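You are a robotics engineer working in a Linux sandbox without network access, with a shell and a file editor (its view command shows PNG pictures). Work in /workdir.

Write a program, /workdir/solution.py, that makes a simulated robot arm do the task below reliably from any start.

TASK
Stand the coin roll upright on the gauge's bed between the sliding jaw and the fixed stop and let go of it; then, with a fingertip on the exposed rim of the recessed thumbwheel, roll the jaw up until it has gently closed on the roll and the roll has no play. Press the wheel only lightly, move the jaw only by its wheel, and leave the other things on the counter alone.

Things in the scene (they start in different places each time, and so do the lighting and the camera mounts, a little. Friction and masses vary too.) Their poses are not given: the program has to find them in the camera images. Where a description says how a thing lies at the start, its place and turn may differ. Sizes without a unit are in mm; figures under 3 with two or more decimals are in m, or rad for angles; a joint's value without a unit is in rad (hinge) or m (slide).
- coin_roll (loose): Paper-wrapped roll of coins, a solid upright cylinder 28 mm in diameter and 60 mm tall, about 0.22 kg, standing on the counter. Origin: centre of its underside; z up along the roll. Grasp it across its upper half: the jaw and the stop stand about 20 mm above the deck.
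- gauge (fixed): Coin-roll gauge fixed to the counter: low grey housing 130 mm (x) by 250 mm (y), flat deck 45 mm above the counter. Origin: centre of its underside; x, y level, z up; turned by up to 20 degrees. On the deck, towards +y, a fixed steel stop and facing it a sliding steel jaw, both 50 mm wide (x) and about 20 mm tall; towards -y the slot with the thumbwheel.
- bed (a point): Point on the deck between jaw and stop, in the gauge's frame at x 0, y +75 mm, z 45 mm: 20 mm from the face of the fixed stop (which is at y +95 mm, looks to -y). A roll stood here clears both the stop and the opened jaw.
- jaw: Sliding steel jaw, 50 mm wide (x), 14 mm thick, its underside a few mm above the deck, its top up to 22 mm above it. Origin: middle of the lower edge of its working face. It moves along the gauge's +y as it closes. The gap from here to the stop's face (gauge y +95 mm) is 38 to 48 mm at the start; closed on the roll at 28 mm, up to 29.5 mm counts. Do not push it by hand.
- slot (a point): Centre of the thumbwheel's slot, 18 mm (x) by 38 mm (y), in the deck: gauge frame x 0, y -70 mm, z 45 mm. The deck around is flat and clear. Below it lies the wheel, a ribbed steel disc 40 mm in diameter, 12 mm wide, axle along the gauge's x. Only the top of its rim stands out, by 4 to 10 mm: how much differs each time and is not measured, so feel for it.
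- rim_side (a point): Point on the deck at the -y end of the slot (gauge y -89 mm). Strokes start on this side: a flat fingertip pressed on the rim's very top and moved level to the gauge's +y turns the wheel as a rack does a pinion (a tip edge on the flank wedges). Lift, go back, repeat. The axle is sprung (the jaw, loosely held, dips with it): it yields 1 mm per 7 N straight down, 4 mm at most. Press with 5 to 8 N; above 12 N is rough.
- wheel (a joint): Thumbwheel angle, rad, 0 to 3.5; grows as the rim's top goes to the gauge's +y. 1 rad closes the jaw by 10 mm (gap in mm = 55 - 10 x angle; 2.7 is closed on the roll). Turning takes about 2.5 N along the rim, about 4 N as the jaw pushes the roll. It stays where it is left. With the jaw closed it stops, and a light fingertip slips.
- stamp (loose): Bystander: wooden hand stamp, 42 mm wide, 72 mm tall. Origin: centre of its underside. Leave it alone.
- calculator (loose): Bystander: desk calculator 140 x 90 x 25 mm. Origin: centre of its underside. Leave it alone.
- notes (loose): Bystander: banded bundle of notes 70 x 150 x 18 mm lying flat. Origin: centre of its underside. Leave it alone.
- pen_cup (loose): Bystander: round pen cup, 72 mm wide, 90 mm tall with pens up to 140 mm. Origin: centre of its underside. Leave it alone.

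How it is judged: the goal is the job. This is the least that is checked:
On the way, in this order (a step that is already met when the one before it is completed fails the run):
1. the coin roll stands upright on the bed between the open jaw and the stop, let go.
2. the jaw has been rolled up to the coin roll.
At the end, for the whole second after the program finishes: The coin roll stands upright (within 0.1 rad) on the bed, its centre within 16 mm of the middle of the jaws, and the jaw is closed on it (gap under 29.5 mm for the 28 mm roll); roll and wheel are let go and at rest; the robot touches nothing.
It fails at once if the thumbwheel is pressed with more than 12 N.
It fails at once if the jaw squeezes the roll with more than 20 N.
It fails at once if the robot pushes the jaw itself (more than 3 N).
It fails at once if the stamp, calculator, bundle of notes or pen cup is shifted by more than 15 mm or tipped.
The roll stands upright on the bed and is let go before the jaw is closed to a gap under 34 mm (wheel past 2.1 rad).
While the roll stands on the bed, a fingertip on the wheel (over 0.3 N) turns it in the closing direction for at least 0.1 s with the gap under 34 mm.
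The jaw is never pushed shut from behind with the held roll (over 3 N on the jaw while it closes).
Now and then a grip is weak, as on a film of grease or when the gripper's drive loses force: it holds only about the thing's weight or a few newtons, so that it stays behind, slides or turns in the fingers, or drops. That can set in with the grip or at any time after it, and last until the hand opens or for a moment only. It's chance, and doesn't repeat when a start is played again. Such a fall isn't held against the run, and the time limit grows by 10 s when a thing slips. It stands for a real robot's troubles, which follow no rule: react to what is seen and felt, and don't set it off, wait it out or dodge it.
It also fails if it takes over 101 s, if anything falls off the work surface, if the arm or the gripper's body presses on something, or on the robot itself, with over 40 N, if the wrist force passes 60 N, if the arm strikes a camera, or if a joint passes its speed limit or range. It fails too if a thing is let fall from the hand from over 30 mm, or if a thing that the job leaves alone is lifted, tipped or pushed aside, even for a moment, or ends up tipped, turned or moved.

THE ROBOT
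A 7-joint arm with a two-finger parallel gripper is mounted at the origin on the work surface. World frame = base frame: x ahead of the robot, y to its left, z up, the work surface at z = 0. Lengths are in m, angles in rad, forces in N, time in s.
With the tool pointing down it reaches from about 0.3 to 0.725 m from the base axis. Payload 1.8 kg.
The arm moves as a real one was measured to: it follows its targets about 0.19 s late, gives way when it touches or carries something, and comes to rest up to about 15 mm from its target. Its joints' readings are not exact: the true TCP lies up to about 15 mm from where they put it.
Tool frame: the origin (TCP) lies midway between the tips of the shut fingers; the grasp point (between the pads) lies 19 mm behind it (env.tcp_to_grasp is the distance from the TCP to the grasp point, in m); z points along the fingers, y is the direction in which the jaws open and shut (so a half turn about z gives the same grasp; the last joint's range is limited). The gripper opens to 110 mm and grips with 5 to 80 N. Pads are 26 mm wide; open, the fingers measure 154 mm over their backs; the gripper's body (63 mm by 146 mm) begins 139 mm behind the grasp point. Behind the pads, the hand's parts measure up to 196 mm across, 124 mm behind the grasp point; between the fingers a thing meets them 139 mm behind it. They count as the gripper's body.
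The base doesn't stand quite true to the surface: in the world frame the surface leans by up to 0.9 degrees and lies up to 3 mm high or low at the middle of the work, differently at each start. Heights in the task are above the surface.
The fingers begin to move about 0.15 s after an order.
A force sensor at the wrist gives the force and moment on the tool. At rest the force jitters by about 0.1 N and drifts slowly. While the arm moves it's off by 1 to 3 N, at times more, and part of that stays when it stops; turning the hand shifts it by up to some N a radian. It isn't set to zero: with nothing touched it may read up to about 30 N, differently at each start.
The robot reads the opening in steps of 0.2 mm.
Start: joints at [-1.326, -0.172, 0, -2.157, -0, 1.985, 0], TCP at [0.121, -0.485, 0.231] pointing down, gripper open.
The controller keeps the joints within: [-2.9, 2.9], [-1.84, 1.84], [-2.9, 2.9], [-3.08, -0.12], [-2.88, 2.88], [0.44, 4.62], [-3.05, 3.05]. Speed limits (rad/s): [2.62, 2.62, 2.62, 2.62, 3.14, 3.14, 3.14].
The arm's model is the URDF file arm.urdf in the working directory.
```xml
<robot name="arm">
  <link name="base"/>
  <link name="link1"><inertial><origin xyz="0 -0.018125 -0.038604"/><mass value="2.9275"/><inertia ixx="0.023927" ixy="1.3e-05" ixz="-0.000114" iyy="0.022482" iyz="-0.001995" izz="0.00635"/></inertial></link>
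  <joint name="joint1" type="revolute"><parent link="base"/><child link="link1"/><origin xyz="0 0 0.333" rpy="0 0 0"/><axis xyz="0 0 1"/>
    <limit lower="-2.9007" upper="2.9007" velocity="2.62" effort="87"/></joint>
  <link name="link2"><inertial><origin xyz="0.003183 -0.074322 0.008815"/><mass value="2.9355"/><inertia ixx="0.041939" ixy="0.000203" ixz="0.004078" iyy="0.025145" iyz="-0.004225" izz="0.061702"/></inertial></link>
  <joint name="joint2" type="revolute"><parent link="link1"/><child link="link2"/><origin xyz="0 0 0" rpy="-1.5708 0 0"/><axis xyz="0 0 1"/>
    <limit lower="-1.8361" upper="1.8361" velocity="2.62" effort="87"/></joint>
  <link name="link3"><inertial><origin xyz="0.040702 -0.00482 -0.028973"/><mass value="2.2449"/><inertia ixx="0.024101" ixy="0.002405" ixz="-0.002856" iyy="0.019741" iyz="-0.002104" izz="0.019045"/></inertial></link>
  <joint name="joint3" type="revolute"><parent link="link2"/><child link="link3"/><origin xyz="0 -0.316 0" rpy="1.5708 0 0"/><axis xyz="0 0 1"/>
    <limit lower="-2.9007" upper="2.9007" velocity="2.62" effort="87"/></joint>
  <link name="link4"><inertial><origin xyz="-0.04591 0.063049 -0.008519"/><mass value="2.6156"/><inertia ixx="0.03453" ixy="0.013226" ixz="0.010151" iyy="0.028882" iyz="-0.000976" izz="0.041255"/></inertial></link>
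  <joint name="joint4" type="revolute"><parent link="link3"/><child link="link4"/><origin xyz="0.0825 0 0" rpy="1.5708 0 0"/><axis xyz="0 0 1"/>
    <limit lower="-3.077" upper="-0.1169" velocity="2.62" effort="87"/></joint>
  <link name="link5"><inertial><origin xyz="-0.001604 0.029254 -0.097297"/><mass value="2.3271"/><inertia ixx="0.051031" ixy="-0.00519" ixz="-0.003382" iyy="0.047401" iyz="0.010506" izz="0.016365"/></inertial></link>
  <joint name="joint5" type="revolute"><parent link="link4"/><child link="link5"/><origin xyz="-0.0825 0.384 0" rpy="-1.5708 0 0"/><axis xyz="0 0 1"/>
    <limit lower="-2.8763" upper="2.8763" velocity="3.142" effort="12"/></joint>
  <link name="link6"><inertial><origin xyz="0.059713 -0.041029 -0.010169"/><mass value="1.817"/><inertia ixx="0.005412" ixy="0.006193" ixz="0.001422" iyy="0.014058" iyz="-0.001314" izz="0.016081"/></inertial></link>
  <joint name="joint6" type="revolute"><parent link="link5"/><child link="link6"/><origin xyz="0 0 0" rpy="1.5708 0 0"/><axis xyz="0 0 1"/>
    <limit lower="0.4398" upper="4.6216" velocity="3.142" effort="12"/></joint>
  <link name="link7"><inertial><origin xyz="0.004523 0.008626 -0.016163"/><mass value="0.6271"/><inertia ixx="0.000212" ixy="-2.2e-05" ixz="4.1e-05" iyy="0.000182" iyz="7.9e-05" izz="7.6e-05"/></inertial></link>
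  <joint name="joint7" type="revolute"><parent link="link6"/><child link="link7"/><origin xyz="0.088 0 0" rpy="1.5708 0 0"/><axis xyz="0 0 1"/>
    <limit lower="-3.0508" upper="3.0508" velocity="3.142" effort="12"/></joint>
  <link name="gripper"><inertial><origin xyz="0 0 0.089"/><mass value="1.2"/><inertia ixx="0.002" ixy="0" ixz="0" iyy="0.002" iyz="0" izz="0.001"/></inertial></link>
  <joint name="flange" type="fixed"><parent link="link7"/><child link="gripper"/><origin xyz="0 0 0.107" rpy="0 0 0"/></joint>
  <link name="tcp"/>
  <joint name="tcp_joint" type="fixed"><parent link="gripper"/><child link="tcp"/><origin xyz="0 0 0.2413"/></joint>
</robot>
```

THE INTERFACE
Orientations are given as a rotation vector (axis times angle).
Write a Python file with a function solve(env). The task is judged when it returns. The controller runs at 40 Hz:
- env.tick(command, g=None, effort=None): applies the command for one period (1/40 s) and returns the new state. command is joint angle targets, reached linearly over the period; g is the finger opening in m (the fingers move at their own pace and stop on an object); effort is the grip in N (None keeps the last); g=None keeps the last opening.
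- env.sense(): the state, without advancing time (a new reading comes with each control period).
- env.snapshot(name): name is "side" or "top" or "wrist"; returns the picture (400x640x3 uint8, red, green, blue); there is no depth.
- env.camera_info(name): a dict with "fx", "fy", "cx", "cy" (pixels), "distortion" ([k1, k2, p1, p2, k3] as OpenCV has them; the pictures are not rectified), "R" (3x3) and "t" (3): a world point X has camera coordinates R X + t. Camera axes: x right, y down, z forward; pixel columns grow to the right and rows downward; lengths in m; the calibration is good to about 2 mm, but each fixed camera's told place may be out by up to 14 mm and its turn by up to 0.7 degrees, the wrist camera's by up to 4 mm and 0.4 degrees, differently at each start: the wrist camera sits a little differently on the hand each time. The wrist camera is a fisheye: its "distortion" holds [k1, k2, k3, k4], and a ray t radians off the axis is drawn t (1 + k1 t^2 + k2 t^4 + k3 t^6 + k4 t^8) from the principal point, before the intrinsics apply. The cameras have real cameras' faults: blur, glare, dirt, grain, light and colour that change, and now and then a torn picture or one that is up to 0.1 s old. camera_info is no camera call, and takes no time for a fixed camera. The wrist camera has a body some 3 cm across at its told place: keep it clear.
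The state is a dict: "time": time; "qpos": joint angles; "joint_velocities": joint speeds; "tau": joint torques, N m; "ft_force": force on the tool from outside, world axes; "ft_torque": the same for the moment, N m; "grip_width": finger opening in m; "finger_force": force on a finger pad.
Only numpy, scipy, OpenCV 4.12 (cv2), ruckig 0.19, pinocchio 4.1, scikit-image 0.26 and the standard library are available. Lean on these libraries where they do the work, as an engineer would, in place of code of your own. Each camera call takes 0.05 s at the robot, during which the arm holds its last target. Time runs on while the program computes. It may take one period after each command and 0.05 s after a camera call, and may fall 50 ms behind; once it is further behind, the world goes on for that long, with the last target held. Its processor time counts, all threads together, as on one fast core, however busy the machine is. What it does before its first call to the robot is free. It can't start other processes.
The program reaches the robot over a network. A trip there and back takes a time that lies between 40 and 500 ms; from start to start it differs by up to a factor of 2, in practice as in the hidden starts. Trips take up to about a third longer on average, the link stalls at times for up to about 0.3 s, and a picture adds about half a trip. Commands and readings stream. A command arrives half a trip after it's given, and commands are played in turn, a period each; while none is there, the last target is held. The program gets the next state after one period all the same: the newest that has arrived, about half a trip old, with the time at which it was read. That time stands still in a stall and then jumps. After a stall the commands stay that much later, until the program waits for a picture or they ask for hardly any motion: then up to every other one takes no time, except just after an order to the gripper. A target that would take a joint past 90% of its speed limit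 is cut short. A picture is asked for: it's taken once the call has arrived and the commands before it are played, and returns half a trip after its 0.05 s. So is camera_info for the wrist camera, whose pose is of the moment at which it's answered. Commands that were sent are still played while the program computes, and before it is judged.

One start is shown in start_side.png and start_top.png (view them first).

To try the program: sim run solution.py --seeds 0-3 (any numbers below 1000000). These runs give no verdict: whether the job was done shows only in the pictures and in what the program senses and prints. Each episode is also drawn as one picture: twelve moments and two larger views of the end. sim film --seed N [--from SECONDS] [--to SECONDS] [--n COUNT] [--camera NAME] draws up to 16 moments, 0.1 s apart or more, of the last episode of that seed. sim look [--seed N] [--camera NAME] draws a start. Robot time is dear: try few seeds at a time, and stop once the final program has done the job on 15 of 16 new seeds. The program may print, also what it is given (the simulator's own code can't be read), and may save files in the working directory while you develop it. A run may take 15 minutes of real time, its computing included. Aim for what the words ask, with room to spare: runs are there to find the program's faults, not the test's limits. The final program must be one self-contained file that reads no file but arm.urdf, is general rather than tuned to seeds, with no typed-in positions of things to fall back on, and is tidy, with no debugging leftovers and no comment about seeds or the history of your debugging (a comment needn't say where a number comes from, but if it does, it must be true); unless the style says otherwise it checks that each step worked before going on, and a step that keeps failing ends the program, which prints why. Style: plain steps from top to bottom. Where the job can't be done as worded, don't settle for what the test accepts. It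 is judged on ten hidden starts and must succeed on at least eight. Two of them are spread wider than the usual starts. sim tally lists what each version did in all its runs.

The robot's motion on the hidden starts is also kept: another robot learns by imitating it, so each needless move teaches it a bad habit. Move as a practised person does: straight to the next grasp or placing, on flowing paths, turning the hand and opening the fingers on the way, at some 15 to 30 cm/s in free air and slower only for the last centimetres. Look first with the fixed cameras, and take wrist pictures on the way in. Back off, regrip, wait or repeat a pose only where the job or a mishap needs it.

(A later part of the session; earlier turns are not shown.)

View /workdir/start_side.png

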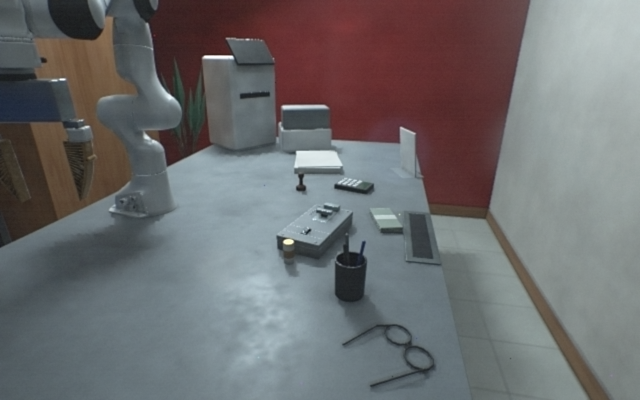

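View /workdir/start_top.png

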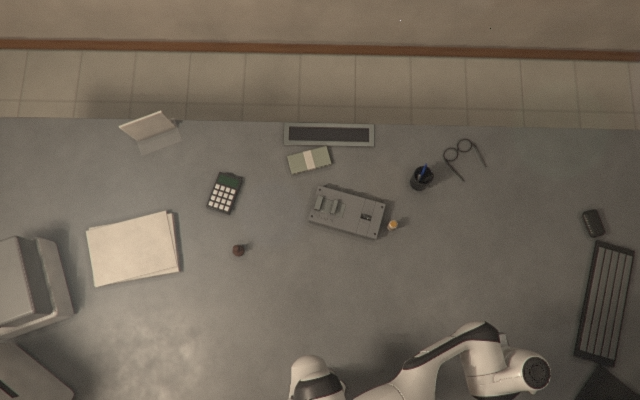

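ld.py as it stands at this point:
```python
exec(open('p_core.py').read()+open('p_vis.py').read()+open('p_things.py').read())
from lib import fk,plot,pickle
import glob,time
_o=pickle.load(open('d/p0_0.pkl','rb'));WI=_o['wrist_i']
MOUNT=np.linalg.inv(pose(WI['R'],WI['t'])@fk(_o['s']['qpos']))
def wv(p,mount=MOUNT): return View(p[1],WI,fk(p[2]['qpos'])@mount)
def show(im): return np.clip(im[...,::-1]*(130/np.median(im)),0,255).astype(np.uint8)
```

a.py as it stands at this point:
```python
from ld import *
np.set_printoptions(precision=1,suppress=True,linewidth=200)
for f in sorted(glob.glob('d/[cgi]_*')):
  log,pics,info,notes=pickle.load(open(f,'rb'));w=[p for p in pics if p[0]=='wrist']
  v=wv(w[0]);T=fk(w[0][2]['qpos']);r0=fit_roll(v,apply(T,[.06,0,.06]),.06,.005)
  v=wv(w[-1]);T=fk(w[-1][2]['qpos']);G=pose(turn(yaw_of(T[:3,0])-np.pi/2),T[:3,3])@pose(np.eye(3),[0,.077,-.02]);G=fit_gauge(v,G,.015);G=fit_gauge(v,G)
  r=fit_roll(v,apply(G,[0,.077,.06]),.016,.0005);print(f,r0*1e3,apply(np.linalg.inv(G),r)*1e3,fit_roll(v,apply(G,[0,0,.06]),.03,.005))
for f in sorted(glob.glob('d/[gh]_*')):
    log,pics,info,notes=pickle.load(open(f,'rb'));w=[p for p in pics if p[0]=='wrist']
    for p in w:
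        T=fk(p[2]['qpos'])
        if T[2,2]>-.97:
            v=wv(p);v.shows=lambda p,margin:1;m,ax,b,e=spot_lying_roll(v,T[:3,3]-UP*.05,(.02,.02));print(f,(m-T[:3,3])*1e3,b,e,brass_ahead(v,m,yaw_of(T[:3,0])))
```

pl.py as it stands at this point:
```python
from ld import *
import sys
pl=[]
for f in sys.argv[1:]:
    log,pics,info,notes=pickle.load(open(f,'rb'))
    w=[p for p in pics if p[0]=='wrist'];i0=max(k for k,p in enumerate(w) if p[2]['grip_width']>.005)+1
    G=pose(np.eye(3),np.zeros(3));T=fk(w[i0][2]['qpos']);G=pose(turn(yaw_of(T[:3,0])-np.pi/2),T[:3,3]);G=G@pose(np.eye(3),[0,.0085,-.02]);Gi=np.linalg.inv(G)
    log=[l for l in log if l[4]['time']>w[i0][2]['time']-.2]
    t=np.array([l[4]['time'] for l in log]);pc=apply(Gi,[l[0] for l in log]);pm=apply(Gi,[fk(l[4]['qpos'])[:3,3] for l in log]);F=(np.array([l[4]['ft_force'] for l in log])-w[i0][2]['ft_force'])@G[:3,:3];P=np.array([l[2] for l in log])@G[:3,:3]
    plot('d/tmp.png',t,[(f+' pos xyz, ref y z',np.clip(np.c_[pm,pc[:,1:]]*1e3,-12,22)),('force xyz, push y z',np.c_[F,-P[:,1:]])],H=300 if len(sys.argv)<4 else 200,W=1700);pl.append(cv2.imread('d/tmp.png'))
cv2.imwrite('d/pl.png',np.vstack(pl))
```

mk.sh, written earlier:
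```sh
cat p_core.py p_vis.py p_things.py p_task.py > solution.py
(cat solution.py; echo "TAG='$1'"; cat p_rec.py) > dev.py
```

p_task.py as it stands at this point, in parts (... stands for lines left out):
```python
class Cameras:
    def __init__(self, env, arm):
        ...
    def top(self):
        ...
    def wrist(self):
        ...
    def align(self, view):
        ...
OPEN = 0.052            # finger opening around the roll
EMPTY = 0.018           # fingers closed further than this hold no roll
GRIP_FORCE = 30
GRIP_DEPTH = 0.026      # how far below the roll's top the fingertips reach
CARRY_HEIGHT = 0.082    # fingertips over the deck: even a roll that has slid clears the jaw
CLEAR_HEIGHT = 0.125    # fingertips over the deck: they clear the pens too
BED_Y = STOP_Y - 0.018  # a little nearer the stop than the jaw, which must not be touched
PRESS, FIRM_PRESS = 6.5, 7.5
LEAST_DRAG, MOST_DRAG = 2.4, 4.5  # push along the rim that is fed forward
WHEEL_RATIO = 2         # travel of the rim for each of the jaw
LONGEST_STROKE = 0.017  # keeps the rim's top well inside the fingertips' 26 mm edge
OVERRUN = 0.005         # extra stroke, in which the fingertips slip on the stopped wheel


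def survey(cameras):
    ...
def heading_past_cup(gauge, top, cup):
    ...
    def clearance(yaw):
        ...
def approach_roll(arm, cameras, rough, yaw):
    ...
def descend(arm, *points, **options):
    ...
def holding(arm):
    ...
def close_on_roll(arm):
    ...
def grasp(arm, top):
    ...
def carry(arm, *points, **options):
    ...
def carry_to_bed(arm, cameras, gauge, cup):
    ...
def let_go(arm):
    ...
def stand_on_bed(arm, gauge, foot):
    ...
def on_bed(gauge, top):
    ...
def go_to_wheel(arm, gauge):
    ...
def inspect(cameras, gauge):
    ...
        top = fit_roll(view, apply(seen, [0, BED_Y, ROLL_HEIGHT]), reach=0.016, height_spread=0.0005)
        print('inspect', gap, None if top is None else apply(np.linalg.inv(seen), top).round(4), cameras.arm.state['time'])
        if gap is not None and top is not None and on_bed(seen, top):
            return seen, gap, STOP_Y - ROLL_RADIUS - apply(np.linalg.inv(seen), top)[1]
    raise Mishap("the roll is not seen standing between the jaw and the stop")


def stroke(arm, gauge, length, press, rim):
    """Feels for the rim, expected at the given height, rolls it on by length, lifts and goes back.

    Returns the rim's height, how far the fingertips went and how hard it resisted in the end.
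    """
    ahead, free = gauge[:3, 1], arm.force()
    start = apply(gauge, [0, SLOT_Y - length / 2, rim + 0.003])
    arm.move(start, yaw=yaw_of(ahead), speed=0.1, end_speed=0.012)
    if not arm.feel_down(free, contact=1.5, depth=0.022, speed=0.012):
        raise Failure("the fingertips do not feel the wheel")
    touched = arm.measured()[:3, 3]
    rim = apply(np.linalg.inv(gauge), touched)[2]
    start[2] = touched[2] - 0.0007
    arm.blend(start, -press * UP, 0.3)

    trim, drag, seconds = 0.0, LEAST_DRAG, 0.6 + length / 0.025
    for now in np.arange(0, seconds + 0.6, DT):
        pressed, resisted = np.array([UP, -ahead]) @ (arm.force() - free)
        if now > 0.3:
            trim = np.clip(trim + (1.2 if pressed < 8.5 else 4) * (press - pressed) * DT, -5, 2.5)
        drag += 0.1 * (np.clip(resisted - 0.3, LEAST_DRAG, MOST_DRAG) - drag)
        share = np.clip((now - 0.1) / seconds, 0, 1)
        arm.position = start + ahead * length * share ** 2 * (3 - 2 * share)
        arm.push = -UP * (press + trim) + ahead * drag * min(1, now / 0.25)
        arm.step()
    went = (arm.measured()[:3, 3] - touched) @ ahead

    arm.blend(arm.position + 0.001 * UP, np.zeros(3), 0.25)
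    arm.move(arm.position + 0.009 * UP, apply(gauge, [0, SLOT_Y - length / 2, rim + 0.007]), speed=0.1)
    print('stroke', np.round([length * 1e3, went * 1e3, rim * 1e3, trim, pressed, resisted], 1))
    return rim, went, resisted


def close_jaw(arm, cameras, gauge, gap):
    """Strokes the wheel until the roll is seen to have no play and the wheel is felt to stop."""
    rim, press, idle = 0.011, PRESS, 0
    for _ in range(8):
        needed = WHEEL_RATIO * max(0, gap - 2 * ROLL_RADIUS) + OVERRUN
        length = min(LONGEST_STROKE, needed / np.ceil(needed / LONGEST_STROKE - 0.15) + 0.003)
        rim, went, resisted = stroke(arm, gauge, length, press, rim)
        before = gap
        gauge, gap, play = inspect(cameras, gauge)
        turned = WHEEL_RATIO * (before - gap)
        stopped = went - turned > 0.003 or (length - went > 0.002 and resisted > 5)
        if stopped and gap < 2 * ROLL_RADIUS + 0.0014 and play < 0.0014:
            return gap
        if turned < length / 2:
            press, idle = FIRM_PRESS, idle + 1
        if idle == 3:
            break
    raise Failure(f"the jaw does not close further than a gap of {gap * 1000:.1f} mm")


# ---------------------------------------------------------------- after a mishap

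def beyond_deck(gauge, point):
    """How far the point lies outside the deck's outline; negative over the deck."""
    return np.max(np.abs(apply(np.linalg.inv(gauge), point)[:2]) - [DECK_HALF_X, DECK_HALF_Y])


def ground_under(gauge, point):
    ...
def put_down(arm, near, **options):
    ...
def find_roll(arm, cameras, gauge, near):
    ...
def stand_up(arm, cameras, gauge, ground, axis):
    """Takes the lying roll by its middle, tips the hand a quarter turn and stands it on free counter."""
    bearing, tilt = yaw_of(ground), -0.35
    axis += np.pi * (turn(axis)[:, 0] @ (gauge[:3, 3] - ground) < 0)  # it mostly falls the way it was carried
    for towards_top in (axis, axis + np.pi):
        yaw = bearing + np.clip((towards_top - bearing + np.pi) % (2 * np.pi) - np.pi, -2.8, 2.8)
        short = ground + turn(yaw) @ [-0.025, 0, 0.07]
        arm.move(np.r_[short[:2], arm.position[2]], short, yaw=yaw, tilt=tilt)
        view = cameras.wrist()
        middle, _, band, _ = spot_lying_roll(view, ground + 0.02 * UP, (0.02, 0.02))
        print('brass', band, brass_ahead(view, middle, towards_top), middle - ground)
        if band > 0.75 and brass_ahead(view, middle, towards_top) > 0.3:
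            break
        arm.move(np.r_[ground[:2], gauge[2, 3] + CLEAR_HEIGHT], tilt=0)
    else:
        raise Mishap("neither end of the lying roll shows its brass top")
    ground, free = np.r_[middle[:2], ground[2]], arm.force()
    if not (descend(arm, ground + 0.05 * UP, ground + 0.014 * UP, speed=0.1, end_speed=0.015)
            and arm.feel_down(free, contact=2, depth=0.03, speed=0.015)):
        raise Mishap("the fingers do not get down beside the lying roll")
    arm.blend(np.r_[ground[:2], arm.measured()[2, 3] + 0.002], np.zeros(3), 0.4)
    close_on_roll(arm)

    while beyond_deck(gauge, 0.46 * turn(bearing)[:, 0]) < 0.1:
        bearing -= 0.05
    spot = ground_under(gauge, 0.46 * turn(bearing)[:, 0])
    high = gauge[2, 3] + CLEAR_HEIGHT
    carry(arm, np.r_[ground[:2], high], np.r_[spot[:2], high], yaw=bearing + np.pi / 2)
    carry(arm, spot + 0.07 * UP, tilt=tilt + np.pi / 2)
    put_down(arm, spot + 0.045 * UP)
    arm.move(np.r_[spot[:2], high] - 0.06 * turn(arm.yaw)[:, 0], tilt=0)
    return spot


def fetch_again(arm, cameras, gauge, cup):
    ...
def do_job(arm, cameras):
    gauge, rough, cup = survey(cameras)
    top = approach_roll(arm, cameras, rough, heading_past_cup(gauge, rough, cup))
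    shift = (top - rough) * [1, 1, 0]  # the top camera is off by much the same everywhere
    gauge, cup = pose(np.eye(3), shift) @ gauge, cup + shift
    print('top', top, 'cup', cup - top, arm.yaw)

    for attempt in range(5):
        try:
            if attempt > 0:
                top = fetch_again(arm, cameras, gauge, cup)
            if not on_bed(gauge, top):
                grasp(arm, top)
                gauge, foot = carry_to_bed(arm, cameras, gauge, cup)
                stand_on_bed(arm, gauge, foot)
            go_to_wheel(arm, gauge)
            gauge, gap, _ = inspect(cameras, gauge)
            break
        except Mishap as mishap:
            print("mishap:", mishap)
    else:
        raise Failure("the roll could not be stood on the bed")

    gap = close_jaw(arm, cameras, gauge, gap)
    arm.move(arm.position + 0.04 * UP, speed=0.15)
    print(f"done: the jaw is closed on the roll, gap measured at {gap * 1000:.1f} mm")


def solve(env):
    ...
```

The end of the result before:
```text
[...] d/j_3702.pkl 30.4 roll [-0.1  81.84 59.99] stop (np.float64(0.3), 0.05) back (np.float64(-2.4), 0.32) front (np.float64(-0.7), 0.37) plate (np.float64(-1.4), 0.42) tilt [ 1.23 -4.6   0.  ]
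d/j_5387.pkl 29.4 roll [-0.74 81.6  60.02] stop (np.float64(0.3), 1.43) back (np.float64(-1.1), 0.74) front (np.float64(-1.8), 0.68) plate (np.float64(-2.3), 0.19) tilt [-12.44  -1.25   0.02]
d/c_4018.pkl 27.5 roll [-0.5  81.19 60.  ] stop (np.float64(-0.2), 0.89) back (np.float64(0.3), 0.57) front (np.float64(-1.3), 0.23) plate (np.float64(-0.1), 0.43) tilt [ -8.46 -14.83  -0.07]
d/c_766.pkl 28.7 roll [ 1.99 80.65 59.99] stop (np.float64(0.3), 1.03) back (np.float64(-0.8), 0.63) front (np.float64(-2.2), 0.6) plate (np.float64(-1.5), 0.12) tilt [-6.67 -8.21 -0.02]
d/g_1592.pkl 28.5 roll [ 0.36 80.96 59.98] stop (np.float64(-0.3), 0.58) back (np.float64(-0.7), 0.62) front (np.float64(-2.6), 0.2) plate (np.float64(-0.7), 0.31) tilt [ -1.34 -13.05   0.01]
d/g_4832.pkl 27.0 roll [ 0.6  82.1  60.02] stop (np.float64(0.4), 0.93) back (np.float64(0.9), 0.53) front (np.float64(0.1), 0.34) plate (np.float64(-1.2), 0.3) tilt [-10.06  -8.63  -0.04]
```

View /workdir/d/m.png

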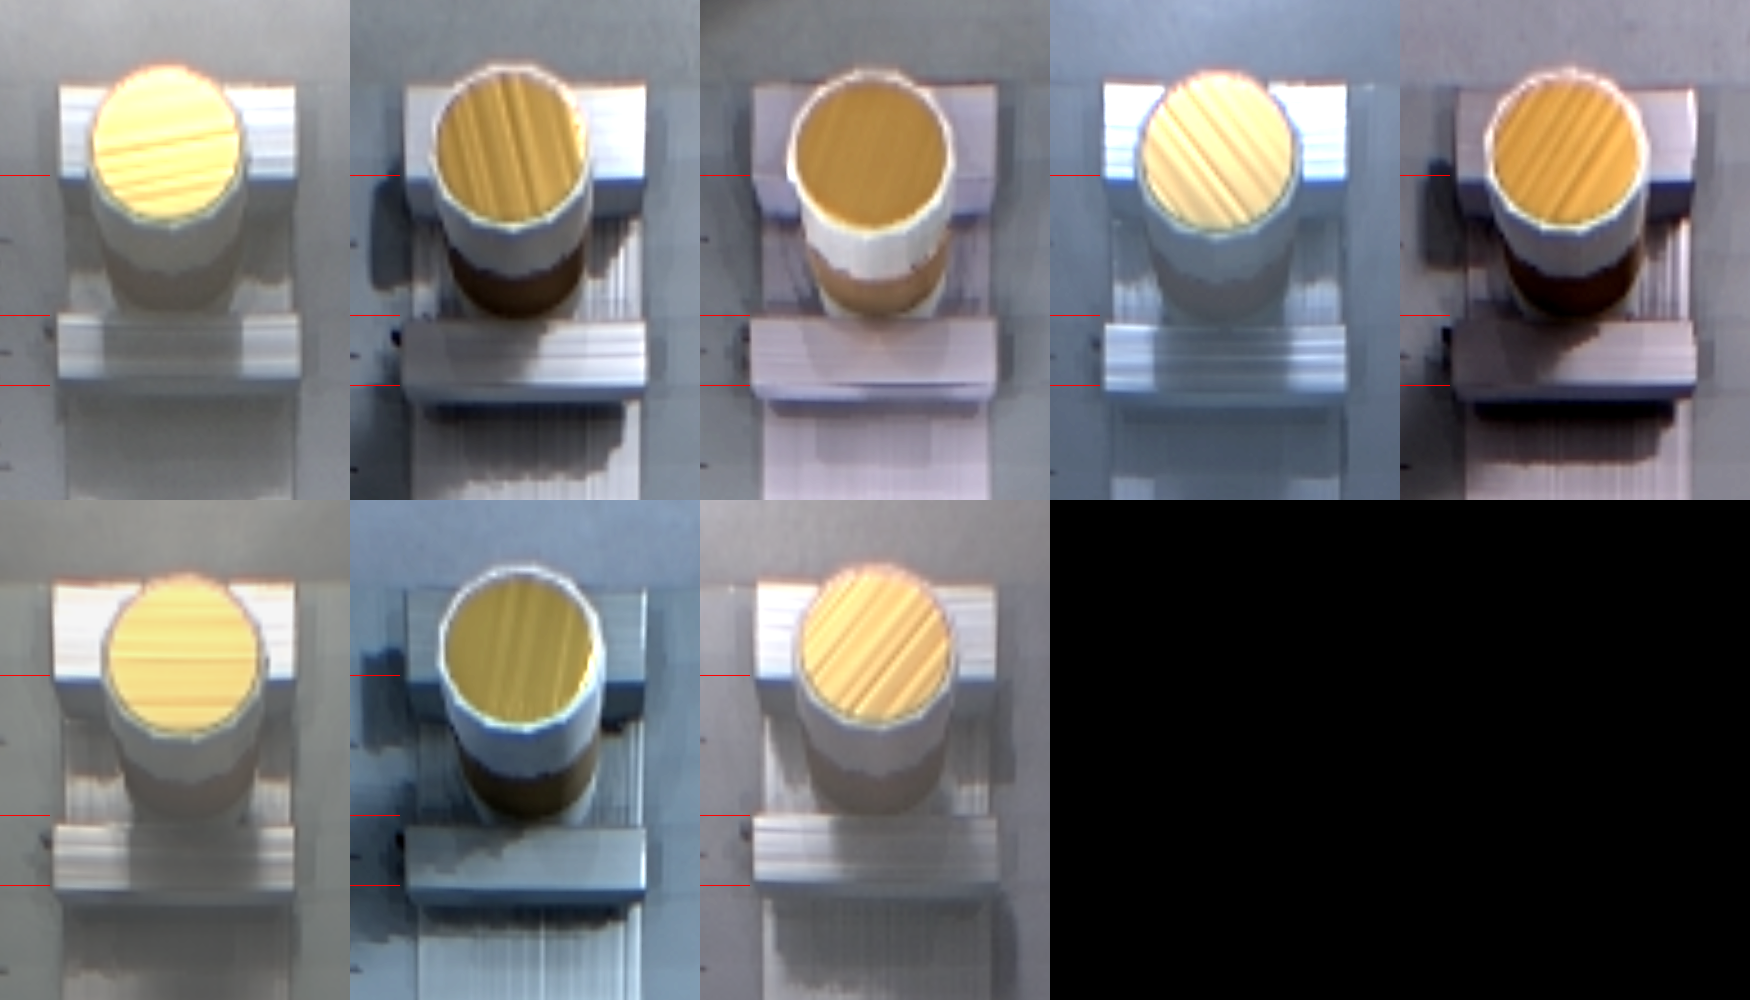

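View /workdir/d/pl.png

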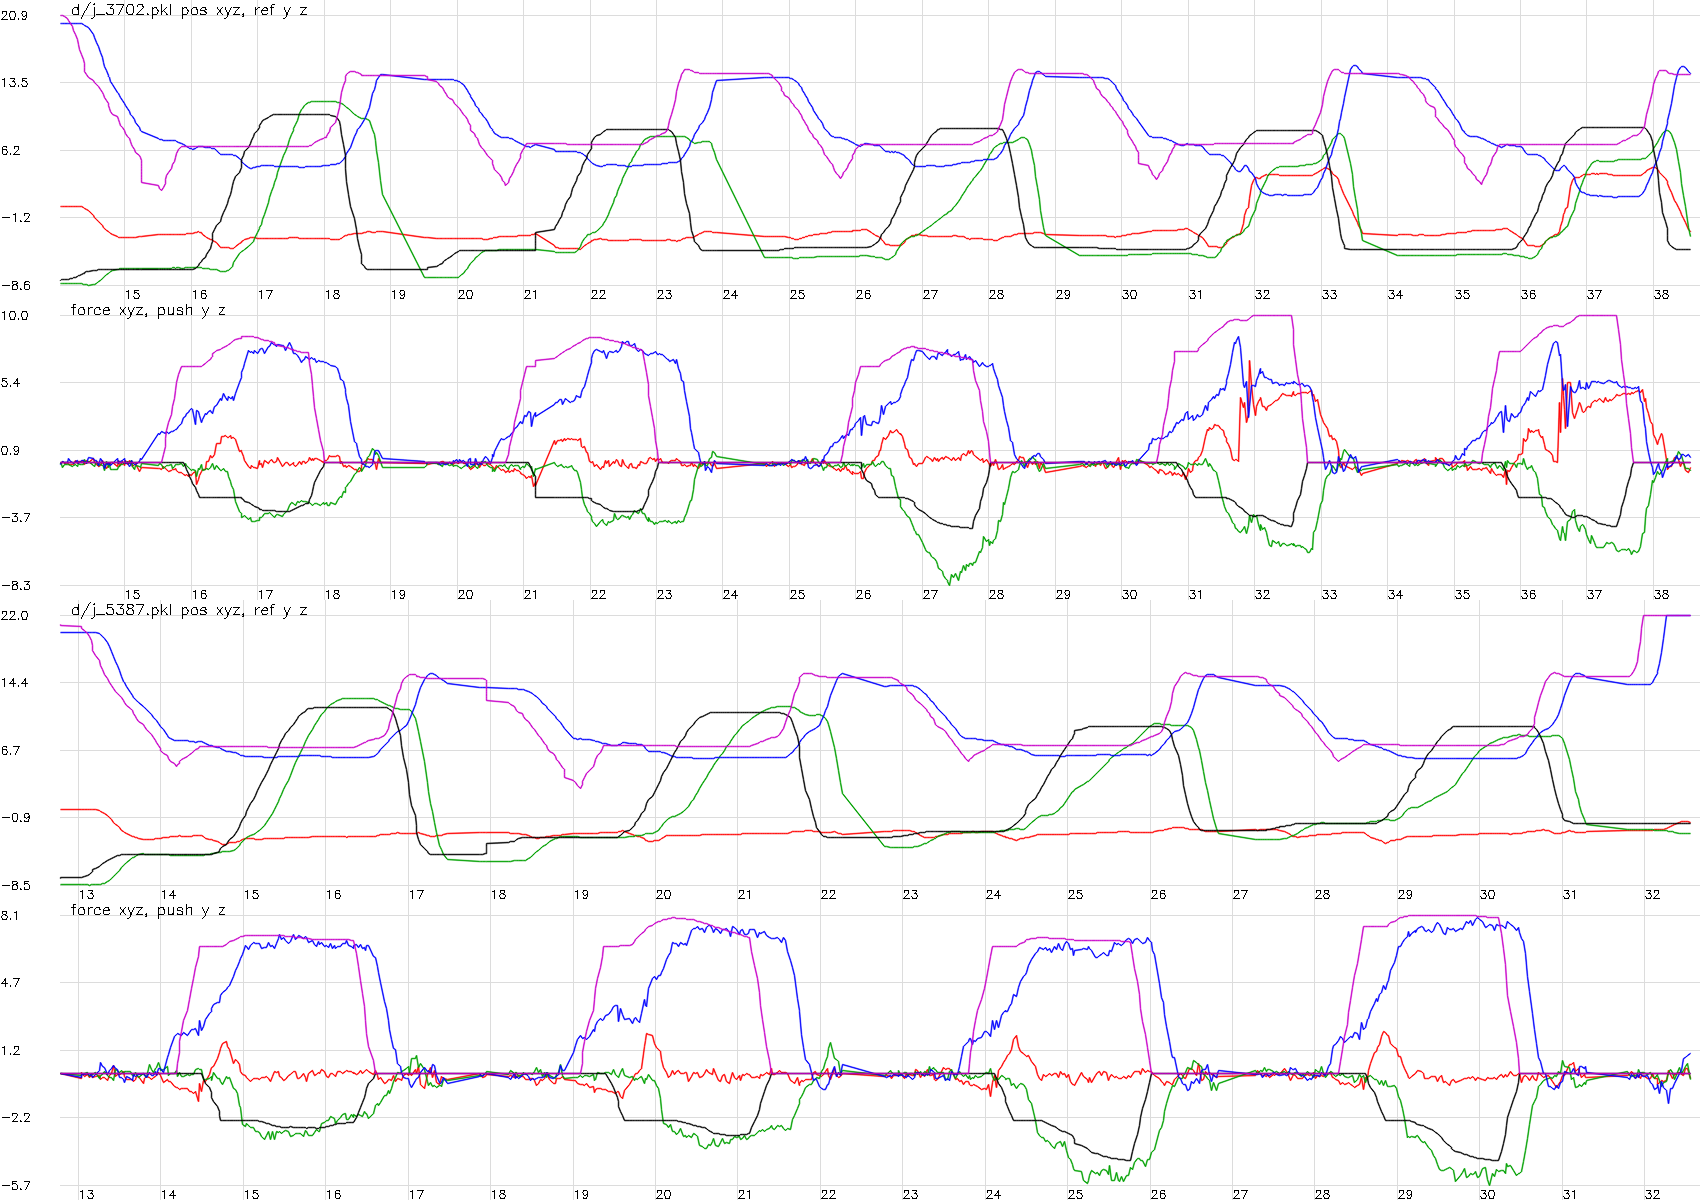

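```bash
cd /workdir; sim film --seed 119 --from 31.0 --to 32.6 --n 6 --camera wrist; cat > a.py <<'E'
from ld import *
A=[]
for f in sorted(glob.glob('d/j_*')):
    log,pics,info,notes=pickle.load(open(f,'rb'));w=[p for p in pics if p[0]=='wrist']
    T=fk(w[0][2]['qpos']);S=fit_fingertips(wv(w[0]),T,w[0][2]['grip_width']);print(f,(np.linalg.inv(T)@S)[:3,3])
    A.append(cv2.resize(show(w[-1][1])[175:255,285:345],None,fx=7,fy=7,interpolation=cv2.INTER_CUBIC))
cv2.imwrite('d/m.png',np.hstack(A))
log,pics,info,notes=pickle.load(open('d/j_3702.pkl','rb'))
for l in log:
    if 30.6<l[4]['time']<32.4:print(l[4]['time'],l[4]['grip_width'],round(l[4]['finger_force'],1),((l[4]['qpos']-l[1])*1e3).round(0),(l[4]['ft_force']-log[-1][4]['ft_force']).round(1))
E
python3 a.py | awk 'NR<5||NR%3==0'
```

View /workdir/d/m.png

```text
picture: /workdir/pics/part_1_119.png
d/j_11414.pkl [-0.0024 -0.0012  0.0012]
d/j_1546.pkl [-0.0028  0.0002 -0.    ]
d/j_3702.pkl [-0.0062  0.0012 -0.0015]
d/j_5387.pkl [-0.0046  0.0012 -0.0013]
30.6333 0.00051 0.8 [-0. -3. -1.  5.  0. -9.  2.] [-0.2  0.5  1.3]
30.7083 0.00051 1.0 [-0. -2. -1.  4.  0. -6.  2.] [-0.3  0.5  1.7]
30.7667 0.00051 1.2 [-0.  0. -1.  3.  0. -3.  2.] [-0.4  0.6  1.8]
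30.825 0.00051 1.3 [-0.  1. -1.  2.  0. -1.  2.] [-0.4  0.4  2.4]
30.925 0.00051 1.6 [-0.  2. -1.  2.  0.  1.  2.] [-0.3  0.4  2.5]
31.0083 0.00051 1.4 [-0.  1. -1.  2.  0.  0.  1.] [0.1 0.6 2.6]
31.0833 0.00051 1.5 [-1.  1. -1.  1.  0. -1.  1.] [0.4 0.3 2.6]
31.1583 0.00051 1.5 [-2.  1. -1.  1.  0. -1. -0.] [0.8 0.3 2.8]
31.2083 0.00051 1.5 [-3.  0. -1.  0.  0. -2. -2.] [1.2 0.1 2.9]
31.3 0.00051 2.3 [-5. -0. -1. -3.  0. -1. -3.] [ 2.5 -0.3  3.8]
31.375 0.00051 2.2 [-7. -1. -1. -4.  0. -1. -5.] [ 2.7 -0.6  4.2]
31.4583 0.00051 2.2 [-8. -2. -1. -5.  0. -0. -7.] [ 2.6 -1.3  4.2]
31.525 0.00051 2.4 [-9. -2. -1. -5.  0.  0. -9.] [ 1.9 -2.7  4.7]
31.5833 0.00051 2.8 [-11.  -0.  -1.  -4.   0.   1. -11.] [ 1.1 -3.1  5.2]
31.6667 0.00051 3.7 [-12.   2.  -1.  -3.   0.   1. -12.] [-0.3 -3.5  7.1]
31.7333 0.00051 4.2 [-14.   3.  -1.  -3.   0.   1. -13.] [-0.5 -3.9  8. ]
31.825 0.00051 6.7 [-15.   4.  -1.  -1.   0.   2. -13.] [ 3.  -4.8  5. ]
31.9 0.00051 4.2 [-16.   7.  -1.   3.   0.   3. -13.] [ 2.5 -4.5  2.7]
31.9833 0.00051 2.5 [-16.  13.  -1.   9.   0.   7. -12.] [ 3.4 -3.9  4.9]
32.0583 0.00051 3.4 [-14.  18.  -1.  12.   0.   8. -11.] [ 3.4 -4.6  5.6]
32.1167 0.00051 3.2 [-12.  20.  -1.  14.   0.   8.  -9.] [ 3.  -4.9  5.9]
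32.2 0.00051 3.4 [-10.  22.  -1.  16.   0.   8.  -7.] [ 2.9 -5.4  5.4]
32.275 0.00051 3.4 [-9. 22. -1. 17.  0.  8. -6.] [ 3.  -5.6  5.1]
32.3583 0.00051 3.5 [-8. 22. -1. 17.  0.  8. -6.] [ 3.3 -5.8  5.1]
```

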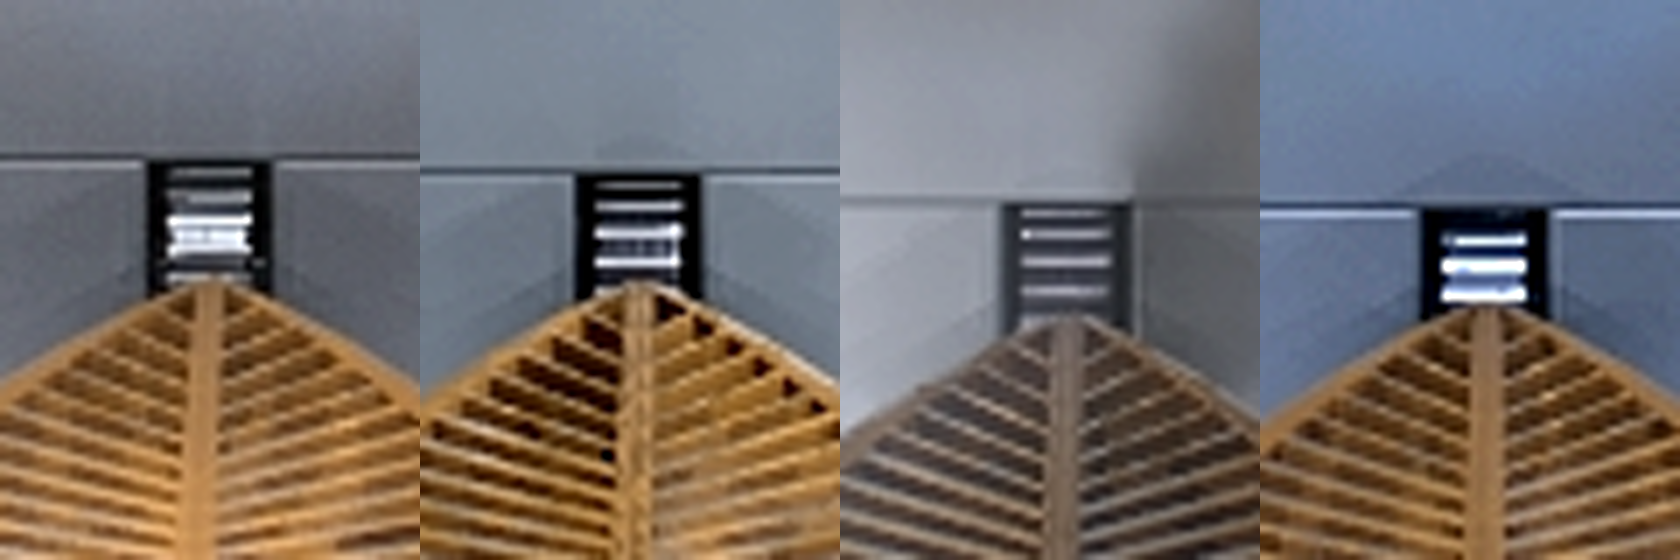

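```bash
cd /workdir; python3 - <<'E'
s=open('p_task.py').read()
def swap(a,b,new):
    global s
    i=s.index(a);j=s.index(b,i);s=s[:i]+new+s[j:]
s=s.replace("PRESS, FIRM_PRESS = 6.5, 7.5","PRESS, FIRM_PRESS = 6.2, 7.0").replace("2.4, 4.5","2.4, 3.5")
swap("def stroke","# ---------------------------------------------------------------- after",'''def stroke(arm, gauge, length, press, rim, trim):
    """Feels for the rim, rolls it on by length, lifts and goes back.

    rim is the expected height of its top and trim what the arm needs on top of press to deliver it.
    Returns both anew, how far the fingertips went and the most the rim resisted.
    """
    ahead, free = gauge[:3, 1], arm.force()
    start = apply(gauge, [0, SLOT_Y - length / 2, rim + 0.003])
    arm.move(start, yaw=yaw_of(ahead), speed=0.1, end_speed=0.012)
    if not arm.feel_down(free, contact=1.5, depth=0.022, speed=0.012):
        raise Failure("the fingertips do not feel the wheel")
    touched = arm.measured()[:3, 3]
    rim = apply(np.linalg.inv(gauge), touched)[2]
    start[2] = touched[2] - 0.001
    arm.blend(start, -(press + trim) * UP, 0.3)

    drag, most_resisted, seconds = LEAST_DRAG, 0.0, 0.6 + length / 0.025
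    for now in np.arange(0, seconds + 0.8, DT):
        sideways, along, pressed = (arm.force() - free) @ gauge[:3, :3]
        went, most_resisted = (arm.measured()[:3, 3] - touched) @ ahead, max(most_resisted, -along)
        share = np.clip((now - 0.1) / seconds, 0, 1)
        if (share == 1 and went > length - 0.002) or -along > 5.8 or abs(sideways) > 4:
            break
        if went > 0.001 or now > 0.9 or pressed > press:  # before that, the joints' friction holds some back
            trim = np.clip(trim + (1.2 if pressed < 7.8 else 4) * (press - pressed) * DT, -5, 2.5)
        drag += 0.1 * (np.clip(-along - 0.3, LEAST_DRAG, MOST_DRAG) - drag)
        arm.position = start + ahead * length * share ** 2 * (3 - 2 * share)
        arm.push = -UP * (press + trim) + ahead * drag * min(1, now / 0.25)
        arm.step()

    arm.blend(arm.position + 0.001 * UP, np.zeros(3), 0.25)
    arm.move(arm.position + 0.009 * UP, apply(gauge, [0, SLOT_Y - length / 2, rim + 0.007]), speed=0.1)
    print('stroke', np.round([length * 1e3, went * 1e3, rim * 1e3, trim, pressed, most_resisted], 1))
    return rim, trim, went, most_resisted


def close_jaw(arm, cameras, gauge, gap, play):
    """Strokes the wheel until the roll is seen against the stop and the wheel is felt to stop."""
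    rim, trim, press, idle, first_play = 0.011, 0.0, PRESS, 0, play
    for _ in range(8):
        # Once the jaw has moved the roll, the roll shows best how far there is to go.
        to_go = play if play < first_play - 0.001 else max(play, gap - 2 * ROLL_RADIUS)
        needed = WHEEL_RATIO * max(0, to_go) + OVERRUN
        length = min(LONGEST_STROKE, needed / np.ceil(needed / LONGEST_STROKE - 0.1) + 0.002)
        rim, trim, went, resisted = stroke(arm, gauge, length, press, rim, trim)
        gap_before, play_before = gap, play
        gauge, gap, play = inspect(cameras, gauge)
        turned = WHEEL_RATIO * max(gap_before - gap, play_before - play)
        stopped = (resisted > 3.2 and went - turned > 0.003) or (resisted > 5 and length - went > 0.002)
        if stopped and play < 0.001 and gap < 2 * ROLL_RADIUS + 0.004:
            return
        if turned < length / 2 and play > 0.001:
            press, idle = FIRM_PRESS, idle + 1
        if idle == 3:
            break
    raise Failure(f"the jaw does not close; the roll still has {play * 1000:.1f} mm of play to the stop")


''')
s=s.replace("gauge, gap, _ = inspect","gauge, gap, play = inspect").replace("    gap = close_jaw(arm, cameras, gauge, gap)","    close_jaw(arm, cameras, gauge, gap, play)")
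s=s.replace('''print(f"done: the jaw is closed on the roll, gap measured at {gap * 1000:.1f} mm")''','''print("done: the roll stands against the stop and the wheel turns no further")''').replace("arm.position + 0.04 * UP, speed=0.15","arm.position + 0.03 * UP, speed=0.15")
s=s.replace("band > 0.75 and brass_ahead(view, middle, towards_top) > 0.3","band > 0.5 and brass_ahead(view, middle, towards_top) > 0.45")
open('p_task.py','w').write(s)
E
sh mk.sh k; sim run dev.py --seeds 119,3,11,20,21,22 | grep -v drawn; python3 pl.py d/k_*
```

View /workdir/d/pl.png

```text
seed 119: ran (30.33 s, 0.68 s of it while the program computed)
  peaks (forces smoothed over 0.04 s; joint_speed as a share of its limit): {'wrist_N': 7.68, 'joint_speed': 0.43}
  printed:
    log 3702
    top [ 0.64541939 -0.24161221  0.05937728] cup [ 0.036      -0.092       0.00062272] -1.134464013796314
    held [-1.76448203e-03 -6.57808883e-05  3.00697647e-02] -0.01973812874207002
    seat [ 0.00049955 -0.0007266   0.00223968]
    inspect 0.04189999999999965 [0.0002 0.0753 0.0598] 13.9667
    stroke [17.  15.1  8.8 -0.3  6.4  3.2]
    inspect 0.03619999999999949 [0.0003 0.0756 0.0598] 19.1833
    stroke [12.7 10.9  8.6 -0.7  6.4  3.5]
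    inspect 0.030699999999999332 [0.0003 0.0815 0.0598] 23.9667
    stroke [ 7.   5.1  8.9 -0.6  6.3  3.8]
    inspect 0.029999999999999312 [0.0003 0.0819 0.0598] 28.0167
    done: the roll stands against the stop and the wheel turns no further
seed 3: ran (26.11 s, 0.59 s of it while the program computed)
  peaks (forces smoothed over 0.04 s; joint_speed as a share of its limit): {'wrist_N': 8.74, 'joint_speed': 0.39}
  printed:
    log 4018
    top [ 0.48877613 -0.36715374  0.05628509] cup [0.172      0.036      0.00371491] 1.6144295580947547
    held [2.03040985e-03 5.13457993e-06 3.09688251e-02] 0.015172905982964793
    seat [ 0.00035952 -0.00044504  0.00015514]
    inspect 0.0399999999999996 [-0.0013  0.0752  0.0597] 13.5083
    stroke [16.5 14.9  5.   0.7  6.1  3.5]
    inspect 0.03209999999999937 [-0.0012  0.0765  0.0598] 19.025
    stroke [16.  12.5  4.6  0.9  6.4  5.9]
    inspect 0.027399999999999237 [-0.001   0.0811  0.0598] 23.725
    done: the roll stands against the stop and the wheel turns no further
seed 11: ran (25.65 s, 0.57 s of it while the program computed)
  peaks (forces smoothed over 0.04 s; joint_speed as a share of its limit): {'wrist_N': 8.54, 'joint_speed': 0.38}
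  printed:
    log 6299
    top [ 0.49244879 -0.40470563  0.06002473] cup [ 2.44000000e-01  4.40000000e-02 -2.47265399e-05] 1.2653637076958888
    held [ 0.00080205 -0.00041631  0.03034435] 0.02775057926315457
    seat [0.00058793 0.00038419 0.00245975]
    inspect 0.03959999999999959 [0.0014 0.076  0.0598] 13.5583
    stroke [16.1 14.3  5.5 -0.4  6.3  3.5]
    inspect 0.031899999999999366 [0.0016 0.0785 0.0598] 18.75
    stroke [12.1 10.2  5.3 -0.7  6.1  5.1]
    inspect 0.029399999999999295 [0.0019 0.0809 0.0599] 23.3667
    done: the roll stands against the stop and the wheel turns no further
seed 20: ran (30.72 s, 0.69 s of it while the program computed)
  peaks (forces smoothed over 0.04 s; joint_speed as a share of its limit): {'wrist_N': 7.85, 'joint_speed': 0.36}
  printed:
    log 9332
    top [ 0.54070507 -0.24167971  0.05846952] cup [ 0.172      -0.136       0.00153048] 1.5707963267948966
    held [ 0.00207915 -0.00029627  0.02362082] 0.03836047161133746
    seat [8.47195939e-04 2.65882051e-05 4.53591202e-03]
    inspect 0.04169999999999965 [0.001  0.0756 0.0598] 13.7417
    stroke [17.  15.   7.1  0.6  6.1  3.3]
    inspect 0.033599999999999415 [0.0011 0.0774 0.0598] 18.8583
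    stroke [14.1 12.1  8.4  0.7  6.4  4.7]
    inspect 0.028599999999999272 [0.0012 0.0825 0.0598] 23.9083
    stroke [7.  5.1 8.9 0.7 6.3 4.3]
    inspect 0.02849999999999927 [0.0011 0.0825 0.0598] 28.2667
    done: the roll stands against the stop and the wheel turns no further
seed 21: ran (29.25 s, 0.68 s of it while the program computed)
  peaks (forces smoothed over 0.04 s; joint_speed as a share of its limit): {'wrist_N': 8.32, 'joint_speed': 0.36}
  printed:
    log 4892
    top [ 0.52946902 -0.36738274  0.06630773] cup [ 0.124       0.04       -0.00630773] 1.0908307824964558
    held [ 0.00276685 -0.00010142  0.02611391] 0.02936942940824031
    seat [0.00052748 0.00064087 0.00711229]
    inspect 0.037799999999999535 [-0.0004  0.0761  0.0599] 13.375
    stroke [14.3 12.3  8.5 -0.4  6.6  3.4]
    inspect 0.03139999999999935 [-0.0002  0.0783  0.0599] 18.025
    stroke [12.5 10.6  8.2 -0.9  5.5  5.3]
    inspect 0.02749999999999924 [-0.0001  0.0821  0.0599] 22.7583
    stroke [ 7.   5.2  8.6 -0.8  6.3  4.3]
    inspect 0.02779999999999925 [0.0001 0.0817 0.0599] 26.9083
    done: the roll stands against the stop and the wheel turns no further
seed 22: ran (27.69 s, 0.69 s of it while the program computed)
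  peaks (forces smoothed over 0.04 s; joint_speed as a share of its limit): {'wrist_N': 7.76, 'joint_speed': 0.36}
  printed:
    log 4807
    top [ 0.59226185 -0.24002894  0.05779096] cup [ 0.12       -0.08        0.00220904] 1.1344640137963145
    held [ 0.0022778  -0.00023853  0.02752446] 0.020597962496759065
    seat [ 0.00032489 -0.0003183   0.00246862]
    inspect 0.04669999999999979 [-0.0004  0.0745  0.0598] 12.425
    stroke [16.1 14.3 10.6  0.6  5.8  3.3]
    inspect 0.03839999999999955 [-0.0005  0.0742  0.0598] 16.75
    stroke [14.9 13.2 10.4  1.2  6.   3.6]
    inspect 0.03099999999999934 [-0.0006  0.0772  0.0599] 21.1833
    stroke [14.5 12.7 10.2  0.9  6.4  4.9]
    inspect 0.02749999999999924 [-0.0006  0.0808  0.0599] 25.4333
    done: the roll stands against the stop and the wheel turns no further
6 run
```

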